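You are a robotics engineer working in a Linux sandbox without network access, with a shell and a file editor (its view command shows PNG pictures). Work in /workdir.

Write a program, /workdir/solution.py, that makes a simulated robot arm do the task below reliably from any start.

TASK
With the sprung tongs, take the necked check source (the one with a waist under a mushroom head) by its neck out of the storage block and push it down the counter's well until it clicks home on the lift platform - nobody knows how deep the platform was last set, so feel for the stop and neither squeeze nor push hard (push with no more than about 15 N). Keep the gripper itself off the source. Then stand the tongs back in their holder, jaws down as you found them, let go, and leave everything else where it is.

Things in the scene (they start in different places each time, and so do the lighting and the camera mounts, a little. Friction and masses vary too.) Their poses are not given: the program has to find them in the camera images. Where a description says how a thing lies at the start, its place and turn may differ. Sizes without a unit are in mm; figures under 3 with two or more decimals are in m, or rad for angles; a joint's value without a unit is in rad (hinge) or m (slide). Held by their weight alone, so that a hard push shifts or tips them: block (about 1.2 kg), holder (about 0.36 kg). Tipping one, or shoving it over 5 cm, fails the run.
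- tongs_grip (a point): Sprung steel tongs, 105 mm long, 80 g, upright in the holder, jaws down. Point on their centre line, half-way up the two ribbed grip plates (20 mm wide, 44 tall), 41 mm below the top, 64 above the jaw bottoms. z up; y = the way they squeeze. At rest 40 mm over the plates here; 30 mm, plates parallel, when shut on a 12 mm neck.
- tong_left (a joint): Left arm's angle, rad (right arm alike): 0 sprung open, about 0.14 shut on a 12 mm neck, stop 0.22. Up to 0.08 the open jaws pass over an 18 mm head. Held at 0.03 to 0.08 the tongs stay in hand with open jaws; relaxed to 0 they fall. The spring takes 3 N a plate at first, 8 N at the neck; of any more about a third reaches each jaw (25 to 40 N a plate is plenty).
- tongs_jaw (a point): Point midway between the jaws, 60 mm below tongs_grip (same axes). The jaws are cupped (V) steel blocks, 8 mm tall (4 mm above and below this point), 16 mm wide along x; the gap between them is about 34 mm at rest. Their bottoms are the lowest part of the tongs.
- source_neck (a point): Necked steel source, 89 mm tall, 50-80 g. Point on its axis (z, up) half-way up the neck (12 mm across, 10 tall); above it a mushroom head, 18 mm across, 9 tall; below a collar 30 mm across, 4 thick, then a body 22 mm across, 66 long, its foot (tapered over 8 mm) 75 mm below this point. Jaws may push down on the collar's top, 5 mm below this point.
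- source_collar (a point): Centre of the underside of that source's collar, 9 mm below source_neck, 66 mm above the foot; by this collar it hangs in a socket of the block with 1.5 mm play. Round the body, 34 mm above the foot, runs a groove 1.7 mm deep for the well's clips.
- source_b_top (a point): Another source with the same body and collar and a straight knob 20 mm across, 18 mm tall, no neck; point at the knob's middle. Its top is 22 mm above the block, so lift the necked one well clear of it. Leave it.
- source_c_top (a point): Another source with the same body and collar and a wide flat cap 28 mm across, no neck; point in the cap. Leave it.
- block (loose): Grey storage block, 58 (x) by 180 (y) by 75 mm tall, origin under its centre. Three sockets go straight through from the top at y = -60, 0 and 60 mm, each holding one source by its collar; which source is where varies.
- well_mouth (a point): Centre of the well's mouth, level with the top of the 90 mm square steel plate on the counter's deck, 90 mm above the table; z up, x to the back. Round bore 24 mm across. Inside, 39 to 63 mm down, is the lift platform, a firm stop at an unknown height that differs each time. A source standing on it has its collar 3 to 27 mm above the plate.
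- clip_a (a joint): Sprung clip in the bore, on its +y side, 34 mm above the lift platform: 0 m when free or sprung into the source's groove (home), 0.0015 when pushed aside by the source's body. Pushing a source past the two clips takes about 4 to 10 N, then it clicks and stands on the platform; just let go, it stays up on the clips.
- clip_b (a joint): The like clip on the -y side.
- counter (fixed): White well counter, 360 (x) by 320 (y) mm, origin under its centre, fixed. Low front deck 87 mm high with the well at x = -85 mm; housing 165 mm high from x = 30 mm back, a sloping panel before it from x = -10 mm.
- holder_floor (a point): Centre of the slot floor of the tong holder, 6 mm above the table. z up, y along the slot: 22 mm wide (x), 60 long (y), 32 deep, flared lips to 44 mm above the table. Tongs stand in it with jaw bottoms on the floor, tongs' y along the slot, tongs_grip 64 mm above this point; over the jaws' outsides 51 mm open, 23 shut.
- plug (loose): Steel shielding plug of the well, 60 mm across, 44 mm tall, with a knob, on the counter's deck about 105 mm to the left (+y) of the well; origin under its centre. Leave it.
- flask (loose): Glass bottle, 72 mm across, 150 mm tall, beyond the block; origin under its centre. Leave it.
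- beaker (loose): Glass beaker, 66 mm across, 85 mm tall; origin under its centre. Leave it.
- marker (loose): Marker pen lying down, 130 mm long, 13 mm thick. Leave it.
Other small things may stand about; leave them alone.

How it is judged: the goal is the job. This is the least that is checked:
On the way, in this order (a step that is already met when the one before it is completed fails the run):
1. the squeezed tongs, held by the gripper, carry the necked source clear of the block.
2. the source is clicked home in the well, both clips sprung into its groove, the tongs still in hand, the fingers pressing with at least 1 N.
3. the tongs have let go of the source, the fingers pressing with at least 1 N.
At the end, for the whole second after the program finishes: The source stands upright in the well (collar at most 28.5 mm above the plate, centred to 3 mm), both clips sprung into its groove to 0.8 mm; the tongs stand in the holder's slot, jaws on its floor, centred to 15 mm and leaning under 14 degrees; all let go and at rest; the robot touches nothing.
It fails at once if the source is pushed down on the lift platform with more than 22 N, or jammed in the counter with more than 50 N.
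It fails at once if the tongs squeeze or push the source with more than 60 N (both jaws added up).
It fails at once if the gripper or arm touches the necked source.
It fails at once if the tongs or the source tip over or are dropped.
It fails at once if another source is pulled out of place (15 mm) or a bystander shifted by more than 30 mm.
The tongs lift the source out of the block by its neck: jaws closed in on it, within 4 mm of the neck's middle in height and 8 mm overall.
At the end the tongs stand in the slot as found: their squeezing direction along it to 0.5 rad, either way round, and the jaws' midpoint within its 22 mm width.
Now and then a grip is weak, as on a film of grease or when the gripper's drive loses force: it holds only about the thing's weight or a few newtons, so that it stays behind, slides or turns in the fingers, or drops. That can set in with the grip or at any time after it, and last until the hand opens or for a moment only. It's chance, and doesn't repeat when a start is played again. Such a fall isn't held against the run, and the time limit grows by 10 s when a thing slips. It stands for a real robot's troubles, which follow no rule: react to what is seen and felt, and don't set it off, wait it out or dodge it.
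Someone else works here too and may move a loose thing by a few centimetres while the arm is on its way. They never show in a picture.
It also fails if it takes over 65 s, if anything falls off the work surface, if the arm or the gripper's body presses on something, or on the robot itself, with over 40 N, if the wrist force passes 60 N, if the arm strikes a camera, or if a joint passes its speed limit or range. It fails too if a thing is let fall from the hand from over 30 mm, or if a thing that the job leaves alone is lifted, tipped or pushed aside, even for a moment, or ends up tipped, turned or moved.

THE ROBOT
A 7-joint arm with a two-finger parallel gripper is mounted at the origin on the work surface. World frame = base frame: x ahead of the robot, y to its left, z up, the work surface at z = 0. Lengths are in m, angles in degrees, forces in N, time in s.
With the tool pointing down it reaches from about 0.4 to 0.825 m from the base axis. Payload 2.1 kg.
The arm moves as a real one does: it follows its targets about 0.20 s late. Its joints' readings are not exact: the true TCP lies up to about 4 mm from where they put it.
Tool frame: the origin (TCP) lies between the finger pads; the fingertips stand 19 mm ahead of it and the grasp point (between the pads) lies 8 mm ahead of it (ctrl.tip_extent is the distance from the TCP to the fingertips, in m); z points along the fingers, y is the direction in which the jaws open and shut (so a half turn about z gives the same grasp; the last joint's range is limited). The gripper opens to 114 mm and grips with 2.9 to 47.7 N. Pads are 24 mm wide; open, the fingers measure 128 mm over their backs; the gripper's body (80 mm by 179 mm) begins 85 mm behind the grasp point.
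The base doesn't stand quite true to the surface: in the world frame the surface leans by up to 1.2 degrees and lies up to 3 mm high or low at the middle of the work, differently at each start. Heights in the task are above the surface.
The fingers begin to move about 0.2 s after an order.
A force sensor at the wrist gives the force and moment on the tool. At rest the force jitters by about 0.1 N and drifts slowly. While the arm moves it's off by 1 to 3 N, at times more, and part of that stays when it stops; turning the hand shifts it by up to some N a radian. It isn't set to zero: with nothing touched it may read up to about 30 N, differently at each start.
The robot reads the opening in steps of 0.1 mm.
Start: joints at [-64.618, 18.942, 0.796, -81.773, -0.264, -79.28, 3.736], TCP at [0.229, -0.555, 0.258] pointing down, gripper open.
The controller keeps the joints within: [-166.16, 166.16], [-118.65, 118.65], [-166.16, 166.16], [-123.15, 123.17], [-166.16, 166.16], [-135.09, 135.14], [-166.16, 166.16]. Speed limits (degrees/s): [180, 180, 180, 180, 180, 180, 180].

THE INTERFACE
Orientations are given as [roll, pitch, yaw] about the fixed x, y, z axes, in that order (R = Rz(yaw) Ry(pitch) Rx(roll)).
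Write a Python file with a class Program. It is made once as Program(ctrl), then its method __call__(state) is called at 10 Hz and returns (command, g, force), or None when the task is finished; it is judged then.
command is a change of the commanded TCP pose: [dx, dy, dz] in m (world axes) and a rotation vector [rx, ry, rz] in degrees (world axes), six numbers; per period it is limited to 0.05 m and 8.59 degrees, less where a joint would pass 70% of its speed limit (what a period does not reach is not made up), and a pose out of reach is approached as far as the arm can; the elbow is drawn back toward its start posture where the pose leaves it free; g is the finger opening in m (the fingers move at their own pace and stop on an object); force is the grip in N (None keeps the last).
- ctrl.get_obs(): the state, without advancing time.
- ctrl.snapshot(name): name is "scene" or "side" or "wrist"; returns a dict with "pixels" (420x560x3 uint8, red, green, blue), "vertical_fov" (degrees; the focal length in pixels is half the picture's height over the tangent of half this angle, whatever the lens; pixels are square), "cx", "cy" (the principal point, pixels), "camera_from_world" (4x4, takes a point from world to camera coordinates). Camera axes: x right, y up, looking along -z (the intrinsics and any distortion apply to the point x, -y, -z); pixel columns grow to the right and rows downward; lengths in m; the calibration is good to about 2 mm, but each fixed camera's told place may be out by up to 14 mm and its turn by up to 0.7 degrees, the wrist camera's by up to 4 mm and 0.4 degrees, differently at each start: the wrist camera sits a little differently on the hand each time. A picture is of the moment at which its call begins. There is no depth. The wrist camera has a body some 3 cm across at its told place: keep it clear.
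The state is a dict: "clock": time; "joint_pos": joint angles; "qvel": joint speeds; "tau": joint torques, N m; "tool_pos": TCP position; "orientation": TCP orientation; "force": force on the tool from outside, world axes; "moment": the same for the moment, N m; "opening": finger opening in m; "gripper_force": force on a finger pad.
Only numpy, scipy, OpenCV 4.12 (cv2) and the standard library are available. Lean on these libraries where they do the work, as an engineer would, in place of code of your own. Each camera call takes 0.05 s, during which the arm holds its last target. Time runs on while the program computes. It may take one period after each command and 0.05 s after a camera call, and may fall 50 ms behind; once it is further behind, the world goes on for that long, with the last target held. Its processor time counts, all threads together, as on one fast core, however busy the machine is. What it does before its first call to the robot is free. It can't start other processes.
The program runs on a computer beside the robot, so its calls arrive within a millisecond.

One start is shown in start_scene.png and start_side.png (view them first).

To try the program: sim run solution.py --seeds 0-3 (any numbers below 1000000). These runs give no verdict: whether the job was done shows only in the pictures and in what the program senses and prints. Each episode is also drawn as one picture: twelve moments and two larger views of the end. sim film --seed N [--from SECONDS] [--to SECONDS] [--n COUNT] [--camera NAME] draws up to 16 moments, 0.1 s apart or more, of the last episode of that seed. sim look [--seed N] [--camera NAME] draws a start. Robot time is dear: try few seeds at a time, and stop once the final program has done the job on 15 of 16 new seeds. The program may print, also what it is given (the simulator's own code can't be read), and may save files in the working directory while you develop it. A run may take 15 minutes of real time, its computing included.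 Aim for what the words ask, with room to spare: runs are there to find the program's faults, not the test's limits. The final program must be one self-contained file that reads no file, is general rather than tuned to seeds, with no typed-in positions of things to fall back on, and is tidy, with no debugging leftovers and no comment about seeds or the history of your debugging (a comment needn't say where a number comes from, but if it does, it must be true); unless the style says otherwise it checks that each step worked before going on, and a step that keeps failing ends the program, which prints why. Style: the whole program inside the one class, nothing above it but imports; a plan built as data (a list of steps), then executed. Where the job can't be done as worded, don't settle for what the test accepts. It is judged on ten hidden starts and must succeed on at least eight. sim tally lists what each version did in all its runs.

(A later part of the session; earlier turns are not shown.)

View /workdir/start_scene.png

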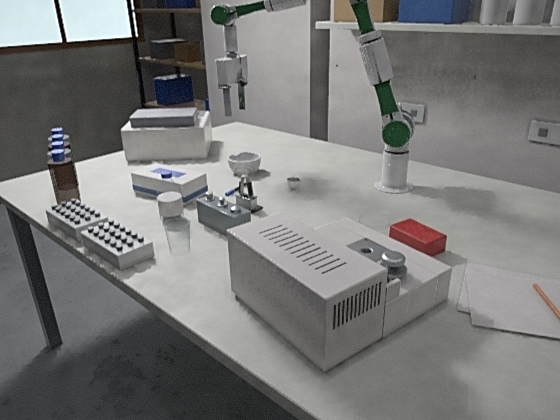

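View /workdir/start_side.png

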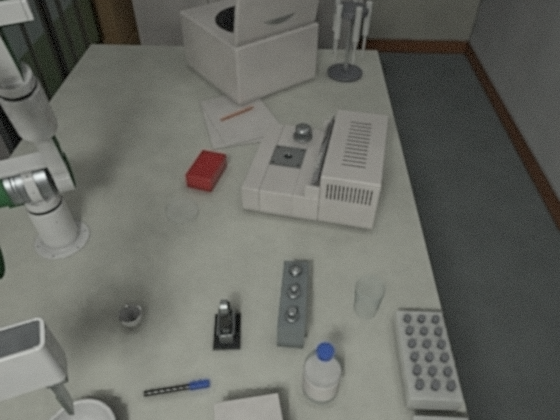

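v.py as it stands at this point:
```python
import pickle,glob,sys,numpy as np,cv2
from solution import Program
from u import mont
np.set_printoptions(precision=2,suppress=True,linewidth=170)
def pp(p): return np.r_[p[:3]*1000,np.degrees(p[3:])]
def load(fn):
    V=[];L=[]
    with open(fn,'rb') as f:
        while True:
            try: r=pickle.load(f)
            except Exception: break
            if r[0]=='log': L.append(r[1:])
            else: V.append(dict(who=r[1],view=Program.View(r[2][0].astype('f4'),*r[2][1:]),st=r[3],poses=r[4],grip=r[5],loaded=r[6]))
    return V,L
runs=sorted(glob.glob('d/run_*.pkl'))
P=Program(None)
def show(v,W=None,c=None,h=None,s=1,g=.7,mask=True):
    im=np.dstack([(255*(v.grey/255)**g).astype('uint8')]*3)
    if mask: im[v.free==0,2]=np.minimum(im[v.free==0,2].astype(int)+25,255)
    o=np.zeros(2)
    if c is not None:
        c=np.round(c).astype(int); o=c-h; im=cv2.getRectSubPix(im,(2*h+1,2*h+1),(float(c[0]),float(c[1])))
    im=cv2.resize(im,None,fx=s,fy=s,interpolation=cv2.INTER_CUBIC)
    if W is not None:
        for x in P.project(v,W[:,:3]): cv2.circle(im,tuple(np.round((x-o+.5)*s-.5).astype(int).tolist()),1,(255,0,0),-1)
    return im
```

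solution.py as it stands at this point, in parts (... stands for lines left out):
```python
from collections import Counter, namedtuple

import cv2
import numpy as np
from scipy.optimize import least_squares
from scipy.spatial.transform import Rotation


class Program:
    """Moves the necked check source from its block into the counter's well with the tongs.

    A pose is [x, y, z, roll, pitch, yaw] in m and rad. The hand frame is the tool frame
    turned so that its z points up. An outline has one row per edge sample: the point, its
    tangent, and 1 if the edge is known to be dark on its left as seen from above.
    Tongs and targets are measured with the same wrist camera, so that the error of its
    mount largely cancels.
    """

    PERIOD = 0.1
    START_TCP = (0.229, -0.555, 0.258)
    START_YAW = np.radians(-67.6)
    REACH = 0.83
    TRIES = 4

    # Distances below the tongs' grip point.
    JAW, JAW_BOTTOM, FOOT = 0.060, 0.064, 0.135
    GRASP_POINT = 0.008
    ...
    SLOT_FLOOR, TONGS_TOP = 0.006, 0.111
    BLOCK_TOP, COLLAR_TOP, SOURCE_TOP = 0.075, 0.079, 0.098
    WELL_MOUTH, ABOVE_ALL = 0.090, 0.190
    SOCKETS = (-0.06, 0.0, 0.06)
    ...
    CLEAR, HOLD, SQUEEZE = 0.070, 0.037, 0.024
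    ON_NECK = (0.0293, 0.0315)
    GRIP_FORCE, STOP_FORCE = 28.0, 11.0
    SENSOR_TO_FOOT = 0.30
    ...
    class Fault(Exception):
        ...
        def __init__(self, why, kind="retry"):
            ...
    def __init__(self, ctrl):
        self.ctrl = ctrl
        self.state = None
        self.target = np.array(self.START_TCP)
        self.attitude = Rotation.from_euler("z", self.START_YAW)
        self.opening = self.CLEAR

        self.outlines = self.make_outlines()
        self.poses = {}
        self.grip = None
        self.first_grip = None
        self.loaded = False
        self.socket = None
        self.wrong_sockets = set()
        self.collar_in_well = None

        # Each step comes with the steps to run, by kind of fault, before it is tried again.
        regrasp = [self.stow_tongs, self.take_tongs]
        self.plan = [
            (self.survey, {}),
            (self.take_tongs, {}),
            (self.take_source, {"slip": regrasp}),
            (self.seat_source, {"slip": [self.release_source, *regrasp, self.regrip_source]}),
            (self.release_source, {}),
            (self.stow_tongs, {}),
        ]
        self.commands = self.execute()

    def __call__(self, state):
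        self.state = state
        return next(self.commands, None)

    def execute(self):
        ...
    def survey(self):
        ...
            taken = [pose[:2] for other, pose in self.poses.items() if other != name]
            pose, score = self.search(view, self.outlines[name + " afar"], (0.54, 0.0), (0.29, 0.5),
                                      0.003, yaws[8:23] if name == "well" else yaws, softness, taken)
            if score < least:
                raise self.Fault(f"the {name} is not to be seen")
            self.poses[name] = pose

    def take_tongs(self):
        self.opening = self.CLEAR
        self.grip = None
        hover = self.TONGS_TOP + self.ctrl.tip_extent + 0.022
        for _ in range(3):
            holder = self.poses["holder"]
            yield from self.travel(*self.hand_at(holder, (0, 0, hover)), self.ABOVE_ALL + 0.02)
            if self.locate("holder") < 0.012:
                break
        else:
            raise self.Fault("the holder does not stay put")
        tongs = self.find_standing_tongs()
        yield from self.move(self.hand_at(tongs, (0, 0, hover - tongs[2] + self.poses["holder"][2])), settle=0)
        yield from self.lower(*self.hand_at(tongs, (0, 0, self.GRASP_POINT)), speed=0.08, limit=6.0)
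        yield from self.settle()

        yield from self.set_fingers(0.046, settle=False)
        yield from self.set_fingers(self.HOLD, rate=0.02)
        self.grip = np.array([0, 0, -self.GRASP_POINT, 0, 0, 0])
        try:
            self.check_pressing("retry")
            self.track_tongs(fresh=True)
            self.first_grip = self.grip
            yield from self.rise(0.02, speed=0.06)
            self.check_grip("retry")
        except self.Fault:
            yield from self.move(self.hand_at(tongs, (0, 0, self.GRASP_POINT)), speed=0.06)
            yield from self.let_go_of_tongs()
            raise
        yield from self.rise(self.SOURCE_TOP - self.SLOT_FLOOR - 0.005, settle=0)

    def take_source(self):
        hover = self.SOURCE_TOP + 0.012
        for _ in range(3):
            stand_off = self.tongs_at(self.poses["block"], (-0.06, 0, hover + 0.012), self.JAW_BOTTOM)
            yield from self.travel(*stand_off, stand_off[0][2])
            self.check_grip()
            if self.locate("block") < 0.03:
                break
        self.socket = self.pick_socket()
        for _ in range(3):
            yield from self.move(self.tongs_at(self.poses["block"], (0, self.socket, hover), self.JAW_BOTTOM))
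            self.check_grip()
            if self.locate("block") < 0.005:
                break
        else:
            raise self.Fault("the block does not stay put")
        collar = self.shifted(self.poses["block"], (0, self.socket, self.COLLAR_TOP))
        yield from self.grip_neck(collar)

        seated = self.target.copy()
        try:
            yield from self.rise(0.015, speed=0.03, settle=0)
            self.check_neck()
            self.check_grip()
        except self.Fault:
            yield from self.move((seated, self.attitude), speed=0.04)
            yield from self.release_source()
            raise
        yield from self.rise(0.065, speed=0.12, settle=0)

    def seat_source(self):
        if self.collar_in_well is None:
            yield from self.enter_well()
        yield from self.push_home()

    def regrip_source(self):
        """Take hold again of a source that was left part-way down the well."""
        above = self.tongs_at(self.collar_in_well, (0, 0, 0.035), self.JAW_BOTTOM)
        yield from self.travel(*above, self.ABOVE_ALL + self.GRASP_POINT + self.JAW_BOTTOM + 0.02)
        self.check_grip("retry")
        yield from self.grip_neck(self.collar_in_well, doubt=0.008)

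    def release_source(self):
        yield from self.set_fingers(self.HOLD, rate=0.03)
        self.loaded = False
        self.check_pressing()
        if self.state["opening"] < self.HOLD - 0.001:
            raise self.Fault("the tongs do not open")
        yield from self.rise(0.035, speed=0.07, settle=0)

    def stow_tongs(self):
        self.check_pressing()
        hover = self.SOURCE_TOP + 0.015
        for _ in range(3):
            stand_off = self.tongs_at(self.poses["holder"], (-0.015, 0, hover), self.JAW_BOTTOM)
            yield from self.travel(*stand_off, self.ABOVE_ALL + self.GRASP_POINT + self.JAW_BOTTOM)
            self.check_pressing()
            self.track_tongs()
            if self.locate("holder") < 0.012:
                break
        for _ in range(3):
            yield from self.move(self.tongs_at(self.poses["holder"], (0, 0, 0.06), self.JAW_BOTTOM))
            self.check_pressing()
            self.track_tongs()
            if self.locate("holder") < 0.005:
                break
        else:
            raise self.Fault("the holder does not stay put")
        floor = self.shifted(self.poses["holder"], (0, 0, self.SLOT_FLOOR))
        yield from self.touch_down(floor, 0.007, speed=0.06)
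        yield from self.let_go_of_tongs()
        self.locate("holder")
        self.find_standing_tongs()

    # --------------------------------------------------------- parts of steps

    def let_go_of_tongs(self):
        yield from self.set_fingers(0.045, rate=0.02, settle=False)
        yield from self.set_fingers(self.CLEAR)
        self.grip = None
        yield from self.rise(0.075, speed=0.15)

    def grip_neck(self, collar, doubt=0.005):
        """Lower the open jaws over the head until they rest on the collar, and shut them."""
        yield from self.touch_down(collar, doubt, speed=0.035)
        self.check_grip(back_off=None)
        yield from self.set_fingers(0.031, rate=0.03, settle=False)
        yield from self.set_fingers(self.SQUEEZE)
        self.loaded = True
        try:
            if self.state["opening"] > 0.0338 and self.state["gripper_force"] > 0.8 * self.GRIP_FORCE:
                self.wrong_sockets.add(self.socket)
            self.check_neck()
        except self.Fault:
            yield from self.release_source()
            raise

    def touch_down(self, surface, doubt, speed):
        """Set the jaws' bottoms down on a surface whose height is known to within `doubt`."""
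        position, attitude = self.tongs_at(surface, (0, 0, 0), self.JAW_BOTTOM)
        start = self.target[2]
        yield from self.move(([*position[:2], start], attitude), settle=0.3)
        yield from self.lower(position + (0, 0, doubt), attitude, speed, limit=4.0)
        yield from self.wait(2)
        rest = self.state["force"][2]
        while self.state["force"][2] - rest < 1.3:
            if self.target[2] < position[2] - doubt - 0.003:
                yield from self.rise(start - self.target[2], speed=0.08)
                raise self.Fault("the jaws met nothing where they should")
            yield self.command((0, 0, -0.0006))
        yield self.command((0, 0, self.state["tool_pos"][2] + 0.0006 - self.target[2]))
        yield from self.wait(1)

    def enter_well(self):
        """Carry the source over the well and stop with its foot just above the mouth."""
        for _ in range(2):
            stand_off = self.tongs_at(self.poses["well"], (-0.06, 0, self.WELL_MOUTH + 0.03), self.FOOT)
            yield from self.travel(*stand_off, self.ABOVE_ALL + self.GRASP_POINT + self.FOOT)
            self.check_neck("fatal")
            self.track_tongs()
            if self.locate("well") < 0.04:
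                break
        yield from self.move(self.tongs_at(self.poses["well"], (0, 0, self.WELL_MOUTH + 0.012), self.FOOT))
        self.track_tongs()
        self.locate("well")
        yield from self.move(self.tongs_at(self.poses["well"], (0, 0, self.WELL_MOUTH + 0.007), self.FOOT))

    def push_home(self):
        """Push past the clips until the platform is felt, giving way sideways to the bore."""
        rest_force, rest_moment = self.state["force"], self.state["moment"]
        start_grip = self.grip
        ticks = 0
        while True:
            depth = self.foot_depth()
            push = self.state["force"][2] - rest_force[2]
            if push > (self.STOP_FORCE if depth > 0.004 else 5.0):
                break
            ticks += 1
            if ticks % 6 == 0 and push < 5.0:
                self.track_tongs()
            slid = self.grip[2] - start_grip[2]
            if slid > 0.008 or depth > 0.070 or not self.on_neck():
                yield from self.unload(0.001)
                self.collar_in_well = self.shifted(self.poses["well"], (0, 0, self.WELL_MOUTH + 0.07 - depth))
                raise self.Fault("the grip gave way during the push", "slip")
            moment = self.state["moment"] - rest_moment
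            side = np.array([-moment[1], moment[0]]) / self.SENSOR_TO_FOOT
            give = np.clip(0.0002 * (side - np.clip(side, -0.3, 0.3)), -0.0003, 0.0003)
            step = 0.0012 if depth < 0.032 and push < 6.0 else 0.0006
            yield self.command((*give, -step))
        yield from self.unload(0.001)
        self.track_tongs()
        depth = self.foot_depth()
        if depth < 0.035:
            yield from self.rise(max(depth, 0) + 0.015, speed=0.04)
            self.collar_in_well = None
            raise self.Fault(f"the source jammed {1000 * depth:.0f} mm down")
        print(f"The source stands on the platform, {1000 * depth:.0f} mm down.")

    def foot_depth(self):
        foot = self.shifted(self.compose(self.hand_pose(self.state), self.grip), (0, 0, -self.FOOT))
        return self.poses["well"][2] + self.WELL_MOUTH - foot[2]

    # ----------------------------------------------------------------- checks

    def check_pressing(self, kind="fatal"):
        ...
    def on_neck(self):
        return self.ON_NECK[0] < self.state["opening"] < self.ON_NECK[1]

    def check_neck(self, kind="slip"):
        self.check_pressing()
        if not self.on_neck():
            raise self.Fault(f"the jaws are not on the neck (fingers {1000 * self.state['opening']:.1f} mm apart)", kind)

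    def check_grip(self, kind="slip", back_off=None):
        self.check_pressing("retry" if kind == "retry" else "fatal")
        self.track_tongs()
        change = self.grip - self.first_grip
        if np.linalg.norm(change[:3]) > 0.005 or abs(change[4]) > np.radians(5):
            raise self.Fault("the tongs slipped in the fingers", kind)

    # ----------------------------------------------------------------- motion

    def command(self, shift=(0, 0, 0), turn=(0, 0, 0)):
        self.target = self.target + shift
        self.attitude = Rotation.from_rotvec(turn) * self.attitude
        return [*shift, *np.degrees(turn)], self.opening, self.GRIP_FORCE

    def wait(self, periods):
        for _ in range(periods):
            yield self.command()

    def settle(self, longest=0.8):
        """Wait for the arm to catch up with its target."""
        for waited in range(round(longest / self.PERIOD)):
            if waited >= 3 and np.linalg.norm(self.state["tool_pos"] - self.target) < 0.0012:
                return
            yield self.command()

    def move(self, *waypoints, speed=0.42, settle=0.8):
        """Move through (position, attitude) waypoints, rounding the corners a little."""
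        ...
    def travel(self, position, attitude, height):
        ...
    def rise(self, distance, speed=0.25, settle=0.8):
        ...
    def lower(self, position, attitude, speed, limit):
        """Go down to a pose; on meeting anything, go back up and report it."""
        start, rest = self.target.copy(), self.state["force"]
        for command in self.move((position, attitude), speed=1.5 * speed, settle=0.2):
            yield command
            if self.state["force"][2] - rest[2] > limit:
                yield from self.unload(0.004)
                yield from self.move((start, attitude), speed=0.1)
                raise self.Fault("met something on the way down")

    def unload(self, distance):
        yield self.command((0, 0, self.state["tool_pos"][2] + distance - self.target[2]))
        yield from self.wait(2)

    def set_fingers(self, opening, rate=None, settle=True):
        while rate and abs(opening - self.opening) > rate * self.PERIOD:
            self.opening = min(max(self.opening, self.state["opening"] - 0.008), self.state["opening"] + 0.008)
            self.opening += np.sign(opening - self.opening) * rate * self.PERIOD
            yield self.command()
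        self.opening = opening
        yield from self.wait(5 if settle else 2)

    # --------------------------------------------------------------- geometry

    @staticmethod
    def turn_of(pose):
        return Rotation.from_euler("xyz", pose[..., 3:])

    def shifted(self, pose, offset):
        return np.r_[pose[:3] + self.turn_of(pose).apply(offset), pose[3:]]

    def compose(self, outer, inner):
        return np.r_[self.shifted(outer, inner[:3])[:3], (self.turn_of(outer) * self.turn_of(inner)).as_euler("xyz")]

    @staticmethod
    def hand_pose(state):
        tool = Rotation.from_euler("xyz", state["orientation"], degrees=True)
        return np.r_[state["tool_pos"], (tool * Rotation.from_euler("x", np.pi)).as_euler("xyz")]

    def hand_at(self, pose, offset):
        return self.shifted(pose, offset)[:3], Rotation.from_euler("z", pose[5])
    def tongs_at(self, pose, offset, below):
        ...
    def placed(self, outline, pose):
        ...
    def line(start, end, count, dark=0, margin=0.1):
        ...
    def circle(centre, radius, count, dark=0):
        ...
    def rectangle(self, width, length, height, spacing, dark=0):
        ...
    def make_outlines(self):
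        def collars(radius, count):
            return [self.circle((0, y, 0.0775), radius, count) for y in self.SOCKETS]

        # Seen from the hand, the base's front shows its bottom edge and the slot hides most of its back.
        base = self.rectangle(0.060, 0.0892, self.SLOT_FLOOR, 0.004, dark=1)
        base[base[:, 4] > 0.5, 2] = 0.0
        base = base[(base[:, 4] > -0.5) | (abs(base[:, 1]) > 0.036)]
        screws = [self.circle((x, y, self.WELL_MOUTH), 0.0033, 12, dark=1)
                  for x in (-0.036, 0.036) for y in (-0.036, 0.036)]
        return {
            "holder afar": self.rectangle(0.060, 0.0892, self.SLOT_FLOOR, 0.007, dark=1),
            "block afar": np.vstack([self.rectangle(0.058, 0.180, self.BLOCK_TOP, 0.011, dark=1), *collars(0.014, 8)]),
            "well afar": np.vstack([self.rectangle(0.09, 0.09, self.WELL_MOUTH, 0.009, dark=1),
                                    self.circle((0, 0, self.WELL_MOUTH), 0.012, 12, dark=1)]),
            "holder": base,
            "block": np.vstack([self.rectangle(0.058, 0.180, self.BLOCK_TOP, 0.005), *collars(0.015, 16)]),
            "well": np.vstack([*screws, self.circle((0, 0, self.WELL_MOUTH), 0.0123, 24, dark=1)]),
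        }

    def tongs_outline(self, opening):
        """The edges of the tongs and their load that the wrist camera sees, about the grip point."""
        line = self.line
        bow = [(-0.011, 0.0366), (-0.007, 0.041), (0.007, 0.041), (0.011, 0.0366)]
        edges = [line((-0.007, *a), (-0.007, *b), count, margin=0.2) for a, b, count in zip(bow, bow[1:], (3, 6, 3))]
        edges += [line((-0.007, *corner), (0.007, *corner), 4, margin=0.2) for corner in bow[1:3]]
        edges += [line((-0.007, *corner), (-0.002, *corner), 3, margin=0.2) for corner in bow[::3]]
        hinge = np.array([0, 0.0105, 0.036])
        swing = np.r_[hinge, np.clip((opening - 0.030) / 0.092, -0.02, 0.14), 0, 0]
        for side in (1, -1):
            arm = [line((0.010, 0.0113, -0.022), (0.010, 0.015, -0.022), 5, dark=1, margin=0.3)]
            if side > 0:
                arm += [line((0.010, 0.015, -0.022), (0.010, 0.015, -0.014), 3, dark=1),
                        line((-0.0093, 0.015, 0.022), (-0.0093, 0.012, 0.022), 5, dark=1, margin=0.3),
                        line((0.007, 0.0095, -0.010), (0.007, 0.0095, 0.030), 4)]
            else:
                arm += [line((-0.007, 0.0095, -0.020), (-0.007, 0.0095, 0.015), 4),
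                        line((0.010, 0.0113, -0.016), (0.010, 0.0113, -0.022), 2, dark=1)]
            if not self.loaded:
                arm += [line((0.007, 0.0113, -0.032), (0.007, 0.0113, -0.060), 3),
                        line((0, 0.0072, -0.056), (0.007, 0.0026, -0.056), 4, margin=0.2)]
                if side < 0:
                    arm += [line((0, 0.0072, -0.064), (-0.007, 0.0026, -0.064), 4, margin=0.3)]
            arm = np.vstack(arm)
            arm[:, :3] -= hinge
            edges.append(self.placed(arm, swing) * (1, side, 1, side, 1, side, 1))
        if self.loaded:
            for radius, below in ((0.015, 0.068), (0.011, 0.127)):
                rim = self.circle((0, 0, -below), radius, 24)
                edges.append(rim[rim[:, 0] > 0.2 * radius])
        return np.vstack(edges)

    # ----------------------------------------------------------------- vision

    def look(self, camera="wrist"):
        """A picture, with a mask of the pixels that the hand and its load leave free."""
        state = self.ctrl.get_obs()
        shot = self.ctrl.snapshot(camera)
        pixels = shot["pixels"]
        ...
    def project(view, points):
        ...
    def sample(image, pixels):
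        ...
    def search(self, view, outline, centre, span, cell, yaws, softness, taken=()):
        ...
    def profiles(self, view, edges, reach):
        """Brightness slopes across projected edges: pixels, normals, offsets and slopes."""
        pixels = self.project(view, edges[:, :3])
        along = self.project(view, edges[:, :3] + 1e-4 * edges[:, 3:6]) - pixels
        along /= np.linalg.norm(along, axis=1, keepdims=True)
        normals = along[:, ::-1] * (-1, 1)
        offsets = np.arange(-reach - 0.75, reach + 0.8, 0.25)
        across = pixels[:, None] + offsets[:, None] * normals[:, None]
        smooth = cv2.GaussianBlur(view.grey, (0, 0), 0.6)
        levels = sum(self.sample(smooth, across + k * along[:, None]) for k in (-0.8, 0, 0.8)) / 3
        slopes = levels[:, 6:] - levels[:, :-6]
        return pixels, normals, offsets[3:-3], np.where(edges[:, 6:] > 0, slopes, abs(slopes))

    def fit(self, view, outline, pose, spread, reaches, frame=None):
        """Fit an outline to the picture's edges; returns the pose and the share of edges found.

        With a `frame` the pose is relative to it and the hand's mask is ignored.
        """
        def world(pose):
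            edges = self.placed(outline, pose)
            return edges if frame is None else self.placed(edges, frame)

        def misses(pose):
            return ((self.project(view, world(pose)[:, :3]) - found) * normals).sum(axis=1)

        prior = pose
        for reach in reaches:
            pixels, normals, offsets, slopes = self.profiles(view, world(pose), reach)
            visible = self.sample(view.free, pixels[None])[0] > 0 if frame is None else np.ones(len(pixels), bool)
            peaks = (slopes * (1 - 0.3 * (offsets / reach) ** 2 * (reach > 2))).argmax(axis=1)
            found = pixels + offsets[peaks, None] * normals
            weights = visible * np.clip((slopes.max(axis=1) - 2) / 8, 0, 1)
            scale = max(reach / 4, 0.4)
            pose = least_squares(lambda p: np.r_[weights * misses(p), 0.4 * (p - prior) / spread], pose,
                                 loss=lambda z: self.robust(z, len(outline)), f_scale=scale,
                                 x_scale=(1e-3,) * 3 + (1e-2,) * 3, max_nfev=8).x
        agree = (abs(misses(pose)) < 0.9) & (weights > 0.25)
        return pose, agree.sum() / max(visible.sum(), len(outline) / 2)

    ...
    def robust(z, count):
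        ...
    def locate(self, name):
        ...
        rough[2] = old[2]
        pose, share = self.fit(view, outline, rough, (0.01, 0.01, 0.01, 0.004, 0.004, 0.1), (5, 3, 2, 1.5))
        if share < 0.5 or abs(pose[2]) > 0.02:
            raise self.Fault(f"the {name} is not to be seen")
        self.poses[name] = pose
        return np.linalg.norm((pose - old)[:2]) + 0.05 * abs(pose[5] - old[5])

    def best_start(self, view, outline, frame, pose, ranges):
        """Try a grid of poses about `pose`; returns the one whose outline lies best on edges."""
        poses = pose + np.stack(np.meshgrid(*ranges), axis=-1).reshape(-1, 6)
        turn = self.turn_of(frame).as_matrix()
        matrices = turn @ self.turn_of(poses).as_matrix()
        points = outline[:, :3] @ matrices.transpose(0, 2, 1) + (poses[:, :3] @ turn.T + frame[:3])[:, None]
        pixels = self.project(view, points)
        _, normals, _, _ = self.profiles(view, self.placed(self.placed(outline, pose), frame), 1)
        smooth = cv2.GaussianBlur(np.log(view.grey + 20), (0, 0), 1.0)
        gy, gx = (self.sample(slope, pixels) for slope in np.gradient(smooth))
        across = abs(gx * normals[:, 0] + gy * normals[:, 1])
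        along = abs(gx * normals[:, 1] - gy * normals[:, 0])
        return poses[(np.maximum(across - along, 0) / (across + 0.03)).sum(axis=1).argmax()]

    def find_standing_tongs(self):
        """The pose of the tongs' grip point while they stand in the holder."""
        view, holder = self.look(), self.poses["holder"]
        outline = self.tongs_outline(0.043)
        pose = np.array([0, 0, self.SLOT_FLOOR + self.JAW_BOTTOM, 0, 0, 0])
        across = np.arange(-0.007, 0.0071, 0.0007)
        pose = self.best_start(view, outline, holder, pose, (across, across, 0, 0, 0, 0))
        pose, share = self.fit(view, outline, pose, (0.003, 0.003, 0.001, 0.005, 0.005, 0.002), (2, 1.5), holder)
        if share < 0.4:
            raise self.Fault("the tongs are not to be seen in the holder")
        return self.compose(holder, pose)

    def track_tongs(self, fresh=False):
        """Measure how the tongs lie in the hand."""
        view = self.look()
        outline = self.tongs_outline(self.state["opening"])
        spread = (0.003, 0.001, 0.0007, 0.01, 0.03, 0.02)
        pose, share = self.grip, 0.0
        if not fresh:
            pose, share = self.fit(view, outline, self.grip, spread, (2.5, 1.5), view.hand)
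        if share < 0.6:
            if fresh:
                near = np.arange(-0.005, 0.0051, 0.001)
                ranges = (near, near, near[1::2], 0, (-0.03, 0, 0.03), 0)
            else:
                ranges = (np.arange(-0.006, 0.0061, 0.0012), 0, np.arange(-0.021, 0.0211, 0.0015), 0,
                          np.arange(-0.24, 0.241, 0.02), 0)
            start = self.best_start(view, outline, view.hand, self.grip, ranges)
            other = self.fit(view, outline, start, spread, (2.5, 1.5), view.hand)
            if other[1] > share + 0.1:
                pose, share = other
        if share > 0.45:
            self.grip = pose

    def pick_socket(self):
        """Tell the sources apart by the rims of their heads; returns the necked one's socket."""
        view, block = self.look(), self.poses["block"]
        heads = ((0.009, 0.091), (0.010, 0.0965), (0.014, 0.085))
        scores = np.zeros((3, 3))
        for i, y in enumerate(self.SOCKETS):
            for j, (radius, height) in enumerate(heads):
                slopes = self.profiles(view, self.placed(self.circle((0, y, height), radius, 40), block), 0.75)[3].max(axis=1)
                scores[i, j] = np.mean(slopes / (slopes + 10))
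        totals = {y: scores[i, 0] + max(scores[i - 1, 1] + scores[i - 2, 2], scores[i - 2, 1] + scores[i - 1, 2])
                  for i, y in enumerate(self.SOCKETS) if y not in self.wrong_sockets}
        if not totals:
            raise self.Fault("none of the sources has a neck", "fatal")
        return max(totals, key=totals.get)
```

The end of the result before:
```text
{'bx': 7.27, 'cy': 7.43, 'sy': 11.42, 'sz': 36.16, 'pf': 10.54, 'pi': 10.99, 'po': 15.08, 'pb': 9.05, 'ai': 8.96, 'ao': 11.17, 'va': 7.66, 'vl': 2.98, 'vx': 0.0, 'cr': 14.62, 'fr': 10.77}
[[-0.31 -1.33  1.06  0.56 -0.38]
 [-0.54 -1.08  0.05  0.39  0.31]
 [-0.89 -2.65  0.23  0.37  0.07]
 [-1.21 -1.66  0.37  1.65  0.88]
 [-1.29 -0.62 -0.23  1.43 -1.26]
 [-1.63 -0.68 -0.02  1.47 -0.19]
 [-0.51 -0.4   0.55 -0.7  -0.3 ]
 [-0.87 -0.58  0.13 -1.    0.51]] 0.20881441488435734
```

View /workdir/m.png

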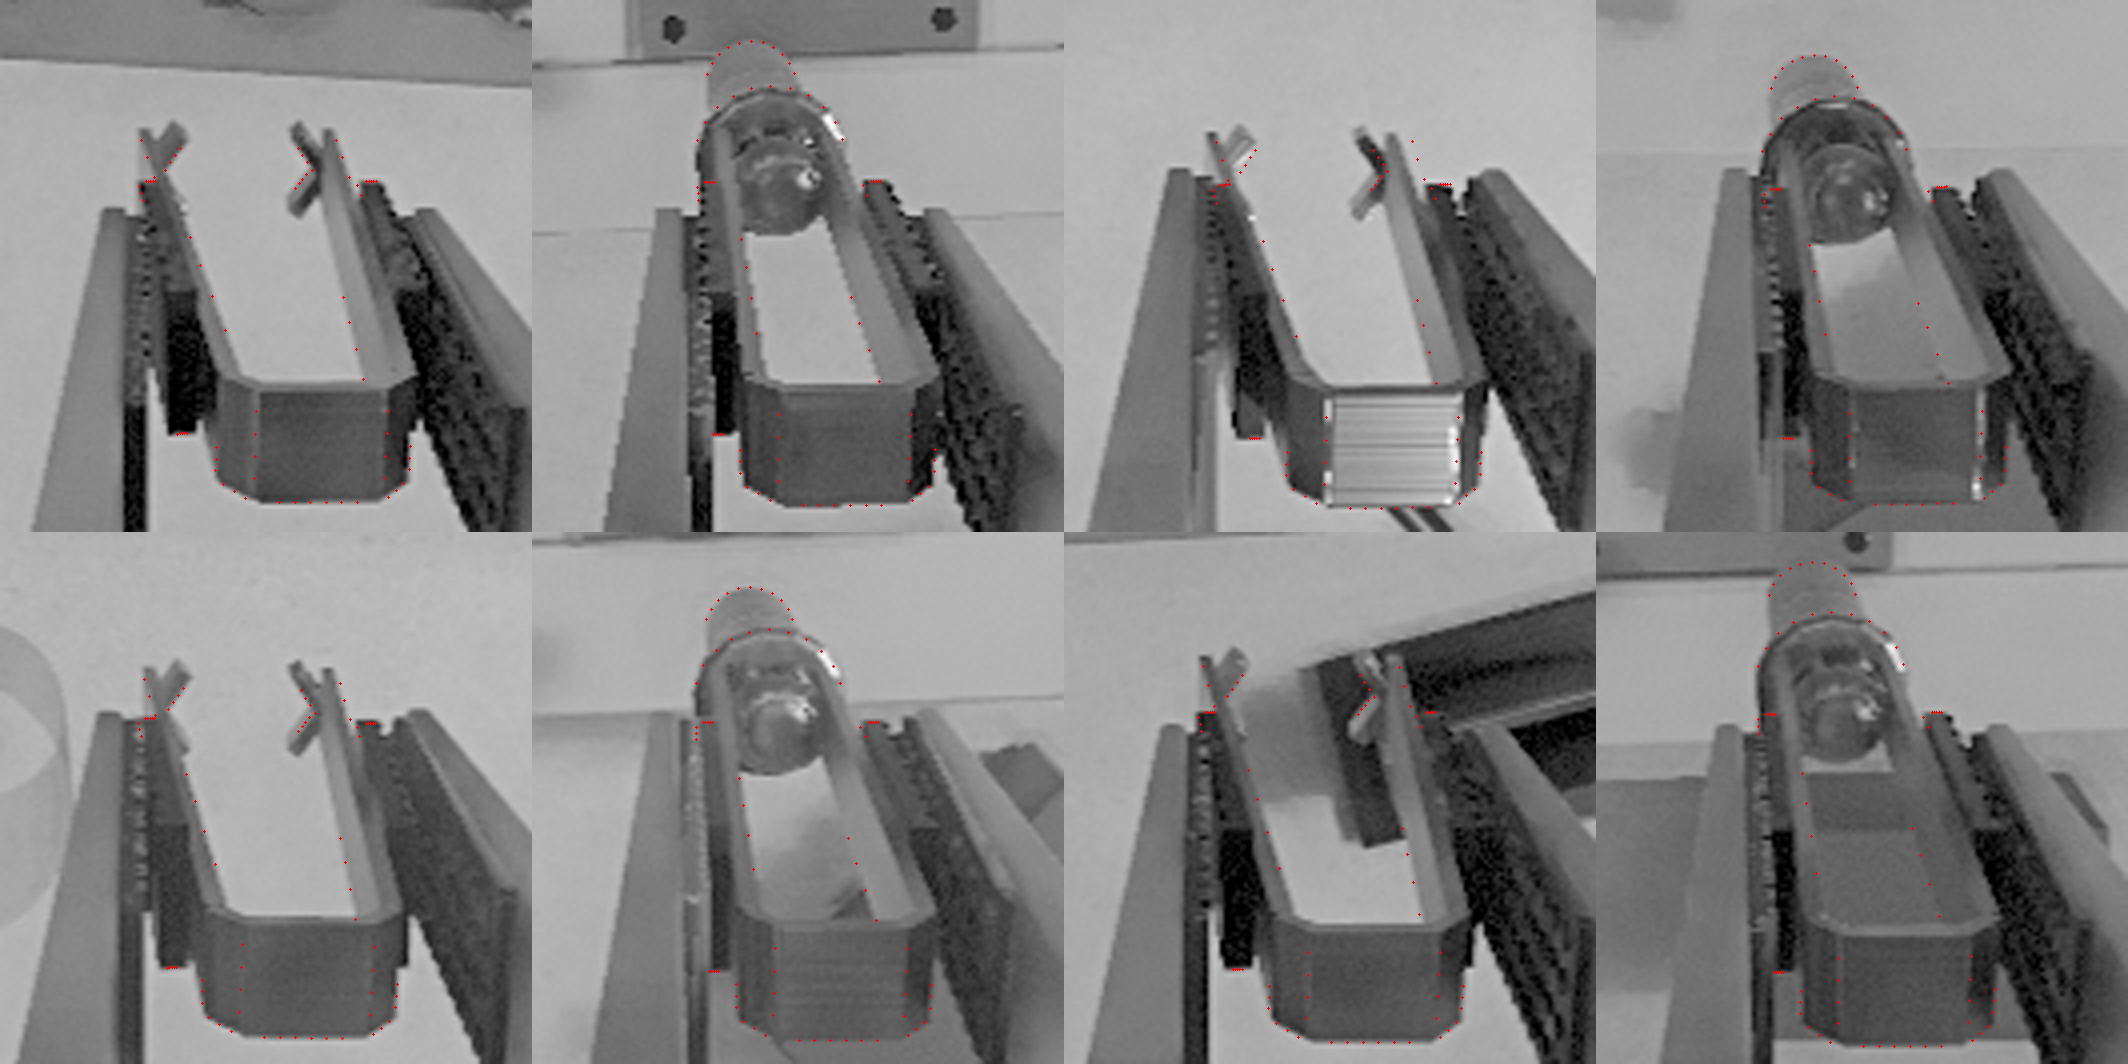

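```bash
cd /workdir; python3 - <<'E'
s=open('solution.py').read()
def rep(a,b):
    global s
    assert s.count(a)==1,(a,s.count(a)); s=s.replace(a,b)
def between(a,b,new):
    global s
    i=s.index(a); j=s.index(b,i); s=s[:i]+new+s[j:]
rep('''    tangent, and 1 if the edge is known to be dark on its left as seen from above.''','''    tangent, and how sure it is (0 to 1) that its darker side is on the left, seen from above.''')
rep("(0.229, -0.555, 0.258)","(0.2291, -0.5546, 0.2576)")
rep("-67.6","-67.55")
rep("        self.wrong_sockets = set()\n","        self.misses = Counter()\n")
between('    def take_tongs','    def seat_source','''    def take_tongs(self):
        self.opening = self.CLEAR
        hover = self.TONGS_TOP + self.ctrl.tip_extent + 0.022
        for _ in range(self.TRIES):
            yield from self.travel(*self.hand_at(self.poses["holder"], (0, 0, hover)), self.ABOVE_ALL + 0.02)
            if self.locate("holder") < 0.012:
                break
        else:
            raise self.Fault("the holder does not stay put")
        tongs, _ = self.find_standing_tongs()
        grasp, attitude = self.hand_at(tongs, (0, 0, self.GRASP_POINT))
        yield from self.move(([*grasp[:2], self.target[2]], attitude), settle=0)
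        yield from self.lower(grasp, attitude, speed=0.08, limit=6.0)
        yield from self.settle()
        if not self.confirm("holder"):
            yield from self.let_go_of_tongs()
            raise self.Fault("the holder was moved")

        yield from self.set_fingers(0.046, settle=False)
        yield from self.set_fingers(self.HOLD, rate=0.02)
        self.grip = self.compose(self.inverse(self.hand_pose(self.state)), tongs)
        self.slipped = False
        try:
            self.check_pressing("retry")
            self.measure_grip()
            yield from self.rise(0.015, speed=0.05, settle=0.4)
            self.check_pressing("retry")
            self.check_grip()
        except self.Fault:
            yield from self.move((grasp, attitude), speed=0.06)
            yield from self.let_go_of_tongs()
            raise
        yield from self.rise(self.SOURCE_TOP - self.SLOT_FLOOR, settle=0)

    def take_source(self):
        hover = self.SOURCE_TOP + 0.012
        for _ in range(self.TRIES):
            stand_off = self.tongs_at(self.poses["block"], (-0.06, 0, hover + 0.012), self.JAW_BOTTOM)
            yield from self.travel(*stand_off, stand_off[0][2])
            self.check_grip()
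            self.measure_grip()
            if self.locate("block") > 0.03:
                continue
            scores = self.score_heads()
            socket = self.pick_socket(scores)
            yield from self.move(self.tongs_at(self.poses["block"], (0, socket, hover), self.JAW_BOTTOM))
            self.check_grip()
            if self.confirm("block"):
                break
        else:
            raise self.Fault("the block does not stay put")
        try:
            yield from self.grip_neck(self.shifted(self.poses["block"], (0, socket, self.COLLAR_TOP)))
        except self.Fault as fault:
            self.misses[socket] += fault.kind != "slip"
            raise

        seated = self.target.copy()
        try:
            yield from self.rise(0.015, speed=0.03, settle=0)
            self.check_neck()
            self.check_grip()
        except self.Fault:
            yield from self.move((seated, self.attitude), speed=0.04)
            yield from self.release_source()
            raise
        yield from self.rise(0.065, speed=0.12, settle=0)

''')
rep("        self.first_grip = None\n","        self.slipped = False\n")
rep("        self.socket = None\n","")
rep('''        self.check_grip("retry")
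        yield from self.grip_neck(self.collar''','''        self.check_grip()
        self.measure_grip()
        yield from self.grip_neck(self.collar''')
between('    def stow_tongs','    # --------------------------------------------------------- parts','''    def stow_tongs(self):
        self.check_pressing()
        for _ in range(self.TRIES):
            stand_off = self.tongs_at(self.poses["holder"], (-0.015, 0, self.SOURCE_TOP + 0.015), self.JAW_BOTTOM)
            yield from self.travel(*stand_off, self.ABOVE_ALL + self.GRASP_POINT + self.JAW_BOTTOM)
            self.follow_grip()
            self.measure_grip()
            if self.locate("holder") > 0.02:
                continue
            yield from self.move(self.tongs_at(self.poses["holder"], (0, 0, 0.06), self.JAW_BOTTOM))
            self.follow_grip()
            if self.confirm("holder"):
                break
        else:
            raise self.Fault("the holder does not stay put")
        floor = self.shifted(self.poses["holder"], (0, 0, self.SLOT_FLOOR))
        yield from self.touch_down(floor, 0.006, speed=0.06)
        yield from self.let_go_of_tongs()
        if self.find_standing_tongs()[1] < 0.3:
            raise self.Fault("the tongs are not to be seen in the holder", "fatal")

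''')
between('    def grip_neck','    def foot_depth','''    def grip_neck(self, collar, doubt=0.005):
        """Lower the open jaws over the head until they rest on the collar, and shut them."""
        yield from self.touch_down(collar, doubt, speed=0.035)
        try:
            self.check_grip()
            yield from self.set_fingers(0.031, rate=0.03, settle=False)
            yield from self.set_fingers(self.SQUEEZE)
            self.loaded = True
            self.check_neck("slip" if self.state["gripper_force"] < 0.7 * self.GRIP_FORCE else "retry")
        except self.Fault:
            yield from self.release_source()
            raise

    def touch_down(self, surface, doubt, speed):
        """Set the jaws' bottoms down on a surface whose height is known to within `doubt`."""
        position, attitude = self.tongs_at(surface, (0, 0, 0), self.JAW_BOTTOM)
        start = self.target[2]
        yield from self.move(([*position[:2], start], attitude), settle=0.2)
        yield from self.lower(position + (0, 0, doubt), attitude, speed, limit=4.0)
        yield from self.wait(1)
        rest = self.resting_force()
        while self.state["force"][2] - rest[2] < 1.3:
            if self.target[2] < position[2] - doubt - 0.003:
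                yield from self.rise(start - self.target[2], speed=0.08)
                self.check_grip()
                raise self.Fault("the jaws met nothing where they should")
            yield self.command((0, 0, -0.0006))
        yield from self.unload(rest)

    def enter_well(self):
        """Carry the source over the well and stop with its foot just above the mouth."""
        for _ in range(self.TRIES):
            stand_off = self.tongs_at(self.poses["well"], (-0.06, 0, self.WELL_MOUTH + 0.03), self.FOOT)
            yield from self.travel(*stand_off, self.ABOVE_ALL + self.GRASP_POINT + self.FOOT)
            self.check_neck("fatal")
            self.follow_grip()
            self.measure_grip()
            if self.locate("well") > 0.04:
                continue
            yield from self.move(self.tongs_at(self.poses["well"], (0, 0, self.WELL_MOUTH + 0.012), self.FOOT))
            self.follow_grip()
            if self.confirm("well"):
                break
        else:
            raise self.Fault("the well is not where it was seen")
        yield from self.move(self.tongs_at(self.poses["well"], (0, 0, self.WELL_MOUTH + 0.007), self.FOOT))

    def push_home(self):
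        """Push past the clips until the platform is felt, giving way sideways to the bore."""
        rest, rest_moment = self.resting_force(), self.state["moment"]
        start_grip = self.grip
        ticks = 0
        while True:
            depth = self.foot_depth()
            push = self.state["force"][2] - rest[2]
            if push > (self.STOP_FORCE if depth > 0.004 else 5.0):
                break
            ticks += 1
            if ticks % 6 == 0 and push < 5.0:
                self.follow_grip()
            if self.grip[2] - start_grip[2] > 0.008 or depth > 0.070 or not self.on_neck():
                yield from self.unload(rest)
                self.collar_in_well = self.shifted(self.poses["well"], (0, 0, self.WELL_MOUTH + 0.07 - self.foot_depth()))
                raise self.Fault("the grip gave way during the push", "slip")
            moment = self.state["moment"] - rest_moment
            side = np.array([-moment[1], moment[0]]) / self.SENSOR_TO_FOOT
            give = np.clip(0.0002 * (side - np.clip(side, -0.3, 0.3)), -0.0003, 0.0003)
            step = 0.0012 if depth < 0.032 and push < 6.0 else 0.0006
            yield self.command((*give, -step))
        yield from self.unload(rest)
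        self.follow_grip()
        depth = self.foot_depth()
        if depth < 0.034:
            yield from self.rise(max(depth, 0) + 0.015, speed=0.04)
            self.collar_in_well = None
            raise self.Fault(f"the source jammed {1000 * depth:.0f} mm down")
        print(f"The source stands on the platform, {1000 * depth:.0f} mm down.")

''')
between('    def check_grip','    # ----------------------------------------------------------------- motion','''    def check_grip(self):
        self.follow_grip()
        if self.slipped:
            raise self.Fault("the tongs slipped in the fingers", "slip")

    def resting_force(self):
        return np.median(self.forces, axis=0)

''')
rep("from collections import Counter, namedtuple","from collections import Counter, deque, namedtuple")
rep("        self.state = None\n","        self.state = None\n        self.forces = deque(maxlen=3)\n")
rep("        self.state = state\n","        self.state = state\n        self.forces.append(state[\"force\"])\n")
rep('''                yield from self.unload(0.004)
''','''                yield from self.unload(rest)
''')
between('    def unload','    def set_fingers','''    def unload(self, rest):
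        """Take the load off a contact: joint friction keeps it up unless the target backs away."""
        level = self.state["tool_pos"][2]
        for tick in range(12):
            push = self.state["force"][2] - rest[2]
            if tick >= 3 and push < 3.0:
                break
            yield self.command((0, 0, level + np.clip(0.0005 * push, 0.0015, 0.004) - self.target[2]))
        yield self.command((0, 0, level + 0.0003 - self.target[2]))

''')
rep('''                return
            yield self.command()
''','''                return
            yield self.command()
        if longest > 0.7 and np.linalg.norm(self.state["tool_pos"] - self.target) > 0.006:
            self.target = self.state["tool_pos"].copy()
''')
rep('"""Wait for the arm to catch up with its target."""','"""Wait for the arm to catch up with its target; a target out of reach is given up."""')
rep('''    @staticmethod
    def hand_pose''','''    def inverse(self, pose):
        back = self.turn_of(pose).inv()
        return np.r_[-back.apply(pose[:3]), back.as_euler("xyz")]

    @staticmethod
    def hand_pose''')
rep("self.BLOCK_TOP, 0.005), *collars(0.015, 16)]","self.BLOCK_TOP, 0.005, dark=0.5), *collars(0.015, 16)]")
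between('    def tongs_outline','    # ----------------------------------------------------------------- vision','''    def tongs_outline(self, opening, foot=True):
        """The edges of the tongs and their load that the wrist camera sees, about the grip point."""
        def edge(start, end, count, dark=0.6):
            return self.line(np.array(start) / 1000, np.array(end) / 1000, count, dark, margin=0.22)

        bow = [edge((-7.3, 7.4, 41), (-7.3, 0, 41), 3), edge((-7.3, 11.4, 36.2), (-7.3, 7.4, 41), 3),
               edge((-2, 11.4, 36.2), (-7, 11.4, 36.2), 3), edge((7, 7.4, 41), (-7, 7.4, 41), 3, 0)]
        both = [edge((10.5, 11.3, -22), (10.5, 15, -22), 5, 1)]
        left = [edge((10, 15.1, -22), (10, 15.1, -12), 3, 1), edge((-9.1, 15, 22), (-9.1, 12, 22), 5, 1),
                edge((7, 9, 34), (7, 9, -16), 4)]
        right = [edge((-7, 9, 20), (-7, 9, -24), 4), edge((10, 11, -15), (10, 11, -22), 2, 1)]
        if not self.loaded:
            both += [edge((7, 11.2, -64), (7, 11.2, -28), 4), edge((0, 7.6, -56), (7, 3, -56), 4)]
            right += [edge((-7, 3, -64), (0, 7.6, -64), 4)]

        hinge = np.array([0, 0.0105, 0.036])
        swing = np.r_[hinge, np.clip((opening - 0.030) / 0.092, -0.02, 0.14), 0, 0]
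        edges = []
        for side, own in ((1, left), (-1, right)):
            arm = self.placed(np.vstack(both + own) - np.r_[hinge, 0, 0, 0, 0], swing)
            edges.append(np.vstack([*bow, arm]) * (1, side, 1, side, 1, side, 1))
        if self.loaded:
            for radius, below in ((0.0147, 0.068), (0.0108, 0.127))[:1 + foot]:
                rim = self.circle((0, 0, -below), radius, 24, 0.6)
                edges.append(rim[rim[:, 0] > 0.2 * radius])
        return np.vstack(edges)

''')
rep("np.where(edges[:, 6:] > 0, slopes, abs(slopes))","np.maximum(slopes, (edges[:, 6:] - 1) * slopes)")
rep("max_nfev=8","max_nfev=12")
rep("abs(misses(pose)) < 0.9","abs(misses(pose)) < 0.8")
between('    def best_start','    def find_standing','''    def confirm(self, name):
        """Check from close by that a thing is still where it was measured, and refine its place."""
        old = self.poses[name]
        pose, share = self.fit(self.look(), self.outlines[name], old,
                               (0.003, 0.003, 0.0002, 0.002, 0.002, 0.01), (3, 2, 1.5))
        if share < 0.4 or np.linalg.norm((pose - old)[:2]) > 0.003:
            return False
        self.poses[name] = (pose + old) / 2
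        return True

    def best_start(self, view, outline, frame, pose, spans, counts):
        """Try a grid of poses about `pose`; returns the one whose outline lies best on edges."""
        ranges = [np.linspace(-span, span, count) for span, count in zip(spans, counts)]
        poses = pose + np.stack(np.meshgrid(*ranges), axis=-1).reshape(-1, 6)
        turn = self.turn_of(frame).as_matrix()
        matrices = turn @ self.turn_of(poses).as_matrix()
        points = outline[:, :3] @ matrices.transpose(0, 2, 1) + (poses[:, :3] @ turn.T + frame[:3])[:, None]
        pixels = self.project(view, points)
        normals = self.profiles(view, self.placed(self.placed(outline, pose), frame), 1)[1]
        smooth = cv2.GaussianBlur(np.log(view.grey + 20), (0, 0), 0.9)
        gy, gx = (self.sample(slope, pixels) for slope in np.gradient(smooth))
        across = gx * normals[:, 0] + gy * normals[:, 1]
        across = np.maximum(across, (outline[:, 6] - 1) * across)
        along = abs(gx * normals[:, 1] - gy * normals[:, 0])
        return poses[(np.maximum(across - along, 0) / (across + 0.08)).sum(axis=1).argmax()]

''')
s=s[:s.index('    def find_standing')]+'''    def find_standing_tongs(self):
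        """The pose of the tongs' grip point in the holder, and the share of their edges seen."""
        view, holder = self.look(), self.poses["holder"]
        outline = self.tongs_outline(0.043)
        outline = outline[outline[:, 2] > -0.03] * (1, 1, 1, 1, 1, 1, 0)
        pose = np.array([0, 0, self.SLOT_FLOOR + self.JAW_BOTTOM, 0, 0, 0])
        pose = self.best_start(view, outline, holder, pose, (0.004, 0.006, 0, 0, 0, 0), (17, 25, 1, 1, 1, 1))
        pose, share = self.fit(view, outline, pose, (0.003, 0.003, 1e-5, 0.002, 0.002, 1e-4), (1.5,), holder)
        return self.compose(holder, pose), share

    def measure_grip(self):
        """Refine how the tongs lie in the hand; their height in it is already known."""
        view, outline = self.look(), self.tongs_outline(self.state["opening"])
        start = self.best_start(view, outline, view.hand, self.grip,
                                (0.003, 0.0045, 0, 0.024, 0.036, 0), (11, 15, 1, 5, 7, 1))
        pose, share = self.fit(view, outline, start, (0.003, 0.002, 1e-4, 0.01, 0.02, 0.02), (1.5, 1.5), view.hand)
        if share > 0.4:
            self.grip = pose

    def follow_grip(self):
        """Look whether the tongs have slid or turned in the fingers, and if so, where to."""
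        self.check_pressing()
        view, outline = self.look(), self.tongs_outline(self.state["opening"], foot=False)
        pose, share = self.fit(view, outline, self.grip, (0.003, 0.001, 3e-4, 0.01, 0.03, 0.02), (2, 1.5), view.hand)
        if share < 0.6:
            start = self.best_start(view, outline, view.hand, self.grip,
                                    (0.006, 0, 0.021, 0, 0.24, 0), (11, 1, 29, 1, 25, 1))
            other, better = self.fit(view, outline, start, (0.003, 0.001, 0.002, 0.01, 0.03, 0.02), (2, 1.5), view.hand)
            if better > max(share + 0.15, 0.45):
                pose, share = other, better
        moved = max(np.linalg.norm((self.shifted(pose, end) - self.shifted(self.grip, end))[:3])
                    for end in ((0, 0, 0.04), (0, 0, -self.JAW)))
        if share > 0.45 and moved > 0.003:
            self.grip = pose
            self.slipped = True

    def score_heads(self):
        """How well the rim of each kind of head (mushroom, knob, cap) shows at each socket."""
        view, block = self.look(), self.poses["block"]
        scores = np.zeros((3, 3))
        for i, y in enumerate(self.SOCKETS):
            for j, (radius, height) in enumerate(((0.009, 0.091), (0.010, 0.0965), (0.014, 0.085))):
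                rim = self.placed(self.circle((0, y, height), radius, 40), block)
                slopes = self.profiles(view, rim, 0.75)[3].max(axis=1)
                scores[i, j] = np.mean(slopes / (slopes + 10))
        return scores

    def pick_socket(self, scores):
        """The socket of the necked source in the best way to deal out the three heads."""
        totals = {y: scores[i, 0] + max(scores[i - 1, 1] + scores[i - 2, 2], scores[i - 2, 1] + scores[i - 1, 2])
                  - 0.1 * self.misses[y] for i, y in enumerate(self.SOCKETS)}
        return max(totals, key=totals.get)
'''
open('solution.py','w').write(s)
t=open('devtail.py').read()
t=t[:t.index('    def track_tongs')]+'''    def confirm(s,n):
        o=s.poses[n]; r=super().confirm(n); print('%.1f'%s.state['clock'],' confirm',n,r,pp(s.poses[n]-o)*2,'%.2f'%s.sh); return r
    def measure_grip(s):
        super().measure_grip(); print('%.1f'%s.state['clock'],'  grip',pp(s.grip),'%.2f'%s.sh,'op %.1f F %.1f'%(s.state['opening']*1000,s.state['gripper_force']))
    def follow_grip(s):
        g=s.grip; super().follow_grip()
        if s.grip is not g or s.sh<.45: print('%.1f'%s.state['clock'],'  FOLLOW',s.grip is not g,pp(s.grip),'%.2f'%s.sh,'op %.1f F %.1f'%(s.state['opening']*1000,s.state['gripper_force']))
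    def find_standing_tongs(s):
        r=super().find_standing_tongs(); print('standing',pp(s.compose(s.inverse(s.poses['holder']),r[0]))[:2],'%.2f'%s.sh); return r
    def pick_socket(s,sc):
        r=super().pick_socket(sc); print('socket',r); return r
    def touch_down(s,surface,*a,**k):
        yield from super().touch_down(surface,*a,**k)
        print('%.1f'%s.state['clock'],'touch err',(s.state['tool_pos']-s.tongs_at(surface,(0,0,0),s.JAW_BOTTOM)[0])*1000)
'''
open('devtail.py','w').write(t)
E
cat > t10.py <<'E'
from v import *
import time
of=P.fit; SH=[]
def fit(*a,**k): r=of(*a,**k); SH.append(round(float(r[1]),2)); return r
P.fit=fit
for f in runs[2:6]:
  V,L=load(f); print(f); k=0
  for i,x in enumerate(V[:-1]):
    P.loaded=x['loaded'];P.state=x['st'];P.look=lambda:x['view']; SH.clear()
    if x['who']=='track_tongs':
      if k==0: P.grip=np.array([0,0,-.008,0,0,0])
      g=P.grip
      if k: P.follow_grip()
      if P.grip is not g: print('SLIP',pp(P.grip))
      if k==0 or (V[i+1]['who']=='locate' and k in(2,6,7)): P.measure_grip(); print(round(x['st']['clock'],1),pp(P.grip),SH)
      else: print(SH,end='')
      k+=1
    if x['who']=='find_standing_tongs': P.poses=x['poses']; r=P.find_standing_tongs(); print('stand',pp(P.compose(P.inverse(P.poses['holder']),r[0]))[:2],SH)
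    if x['who']=='pick_socket': P.poses=x['poses']; print(P.score_heads().ravel())
    if x['who']=='locate' and x['st']['clock']>30 and x['grip'] is not None and not x['loaded']: P.poses=x['poses'];P.find_standing_tongs(); print('empty',SH)
E
python3 t10.py
```

```text
d/run_1799224141282.pkl
stand [ 0.87 -1.08] [0.69]
7.4 [ 2.21 -0.97 -7.99  1.53 -3.59 -0.62] [0.61]
SLIP [ 1.11 -0.9  -7.98  1.6  -1.77 -0.08]
[0.47, 0.53]SLIP [-0.28 -1.3  -8.1   1.18  0.43 -0.38]
11.1 [-0.3  -1.33 -8.11  1.11  0.48 -0.42] [0.96, 0.97]
[0.68 0.72 0.62 0.2  0.43 0.59 0.62 0.5  0.64]
[0.82][0.78][0.76]20.0 [-0.59 -1.13 -8.12  0.01  0.49  0.31] [0.78, 0.84]
20.9 [-0.57 -1.07 -8.12  0.11  0.34  0.06] [0.76, 0.85]
[0.83][0.89][0.87][0.87][0.73][0.84][0.79][0.79][0.78][0.75][0.81][0.79][0.93]empty [0.6]
[0.76]empty [0.38]
d/run_1799224141876.pkl
stand [ 1.27 -1.39] [0.63]
6.6 [-1.6  -2.17 -8.    1.08  1.48 -1.43] [0.61]
[0.72]10.2 [-0.85 -1.85 -8.    1.68  0.49 -0.62] [0.88, 0.9]
[0.59 0.61 0.64 0.27 0.48 0.62 0.59 0.52 0.53]
[0.85][0.86][0.58 0.6  0.65 0.28 0.5  0.61 0.61 0.55 0.51]
[0.88]20.6 [-0.82 -1.87 -7.99  1.66  1.05 -0.79] [0.92, 0.89]
[0.59 0.61 0.65 0.24 0.52 0.62 0.58 0.54 0.5 ]
21.8 [-0.84 -1.82 -7.99  1.73  1.08 -0.69] [0.9, 0.9]
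[0.78][0.79][0.81][0.86][0.86][0.84][0.84][0.78][0.81][0.76][0.75][0.65][0.85]empty [0.58]
[0.69]empty [0.62]
d/run_1799224142036.pkl
stand [ 1.78 -0.36] [0.6]
6.2 [ 1.42  0.15 -7.99  1.27 -3.07 -0.97] [0.56]
SLIP [-0.03  0.24 -7.91  0.94 -0.62  1.01]
[0.53, 0.53]9.9 [-0.97 -0.45 -7.92  0.07  1.08 -0.75] [0.89, 0.79]
[0.7  0.7  0.6  0.55 0.52 0.65 0.25 0.38 0.6 ]
[0.67][0.64][0.78]19.6 [-1.64 -0.67 -7.91  0.01  1.57 -0.83] [0.83, 0.73]
20.9 [-0.72 -0.58 -7.92  0.23 -0.49 -1.16] [0.75, 0.61]
[0.87][0.79][0.9][0.73][0.86][0.79]d/run_1799224142113.pkl
stand [-0.86 -0.9 ] [0.67]
7.0 [-0.81 -0.66 -8.01  0.15 -0.27 -1.06] [0.62]
[0.67]9.8 [-0.71 -0.44 -8.    0.58 -0.35 -1.  ] [0.74, 0.74]
[0.64 0.67 0.64 0.58 0.55 0.67 0.2  0.38 0.59]
[0.67][0.64][0.68]19.2 [-0.85 -0.61 -8.01  0.18 -0.89  0.05] [0.81, 0.72]
20.2 [ 0.32 -0.36 -8.03  0.63 -3.06 -0.88] [0.78, 0.59]
SLIP [-1.05 -0.58 -8.19  0.26 -0.67 -0.24]
[0.84][0.83][0.81][0.79][0.76][0.73][0.68][0.63][0.68][0.88]empty [0.52]
[0.74]empty [0.38]
```

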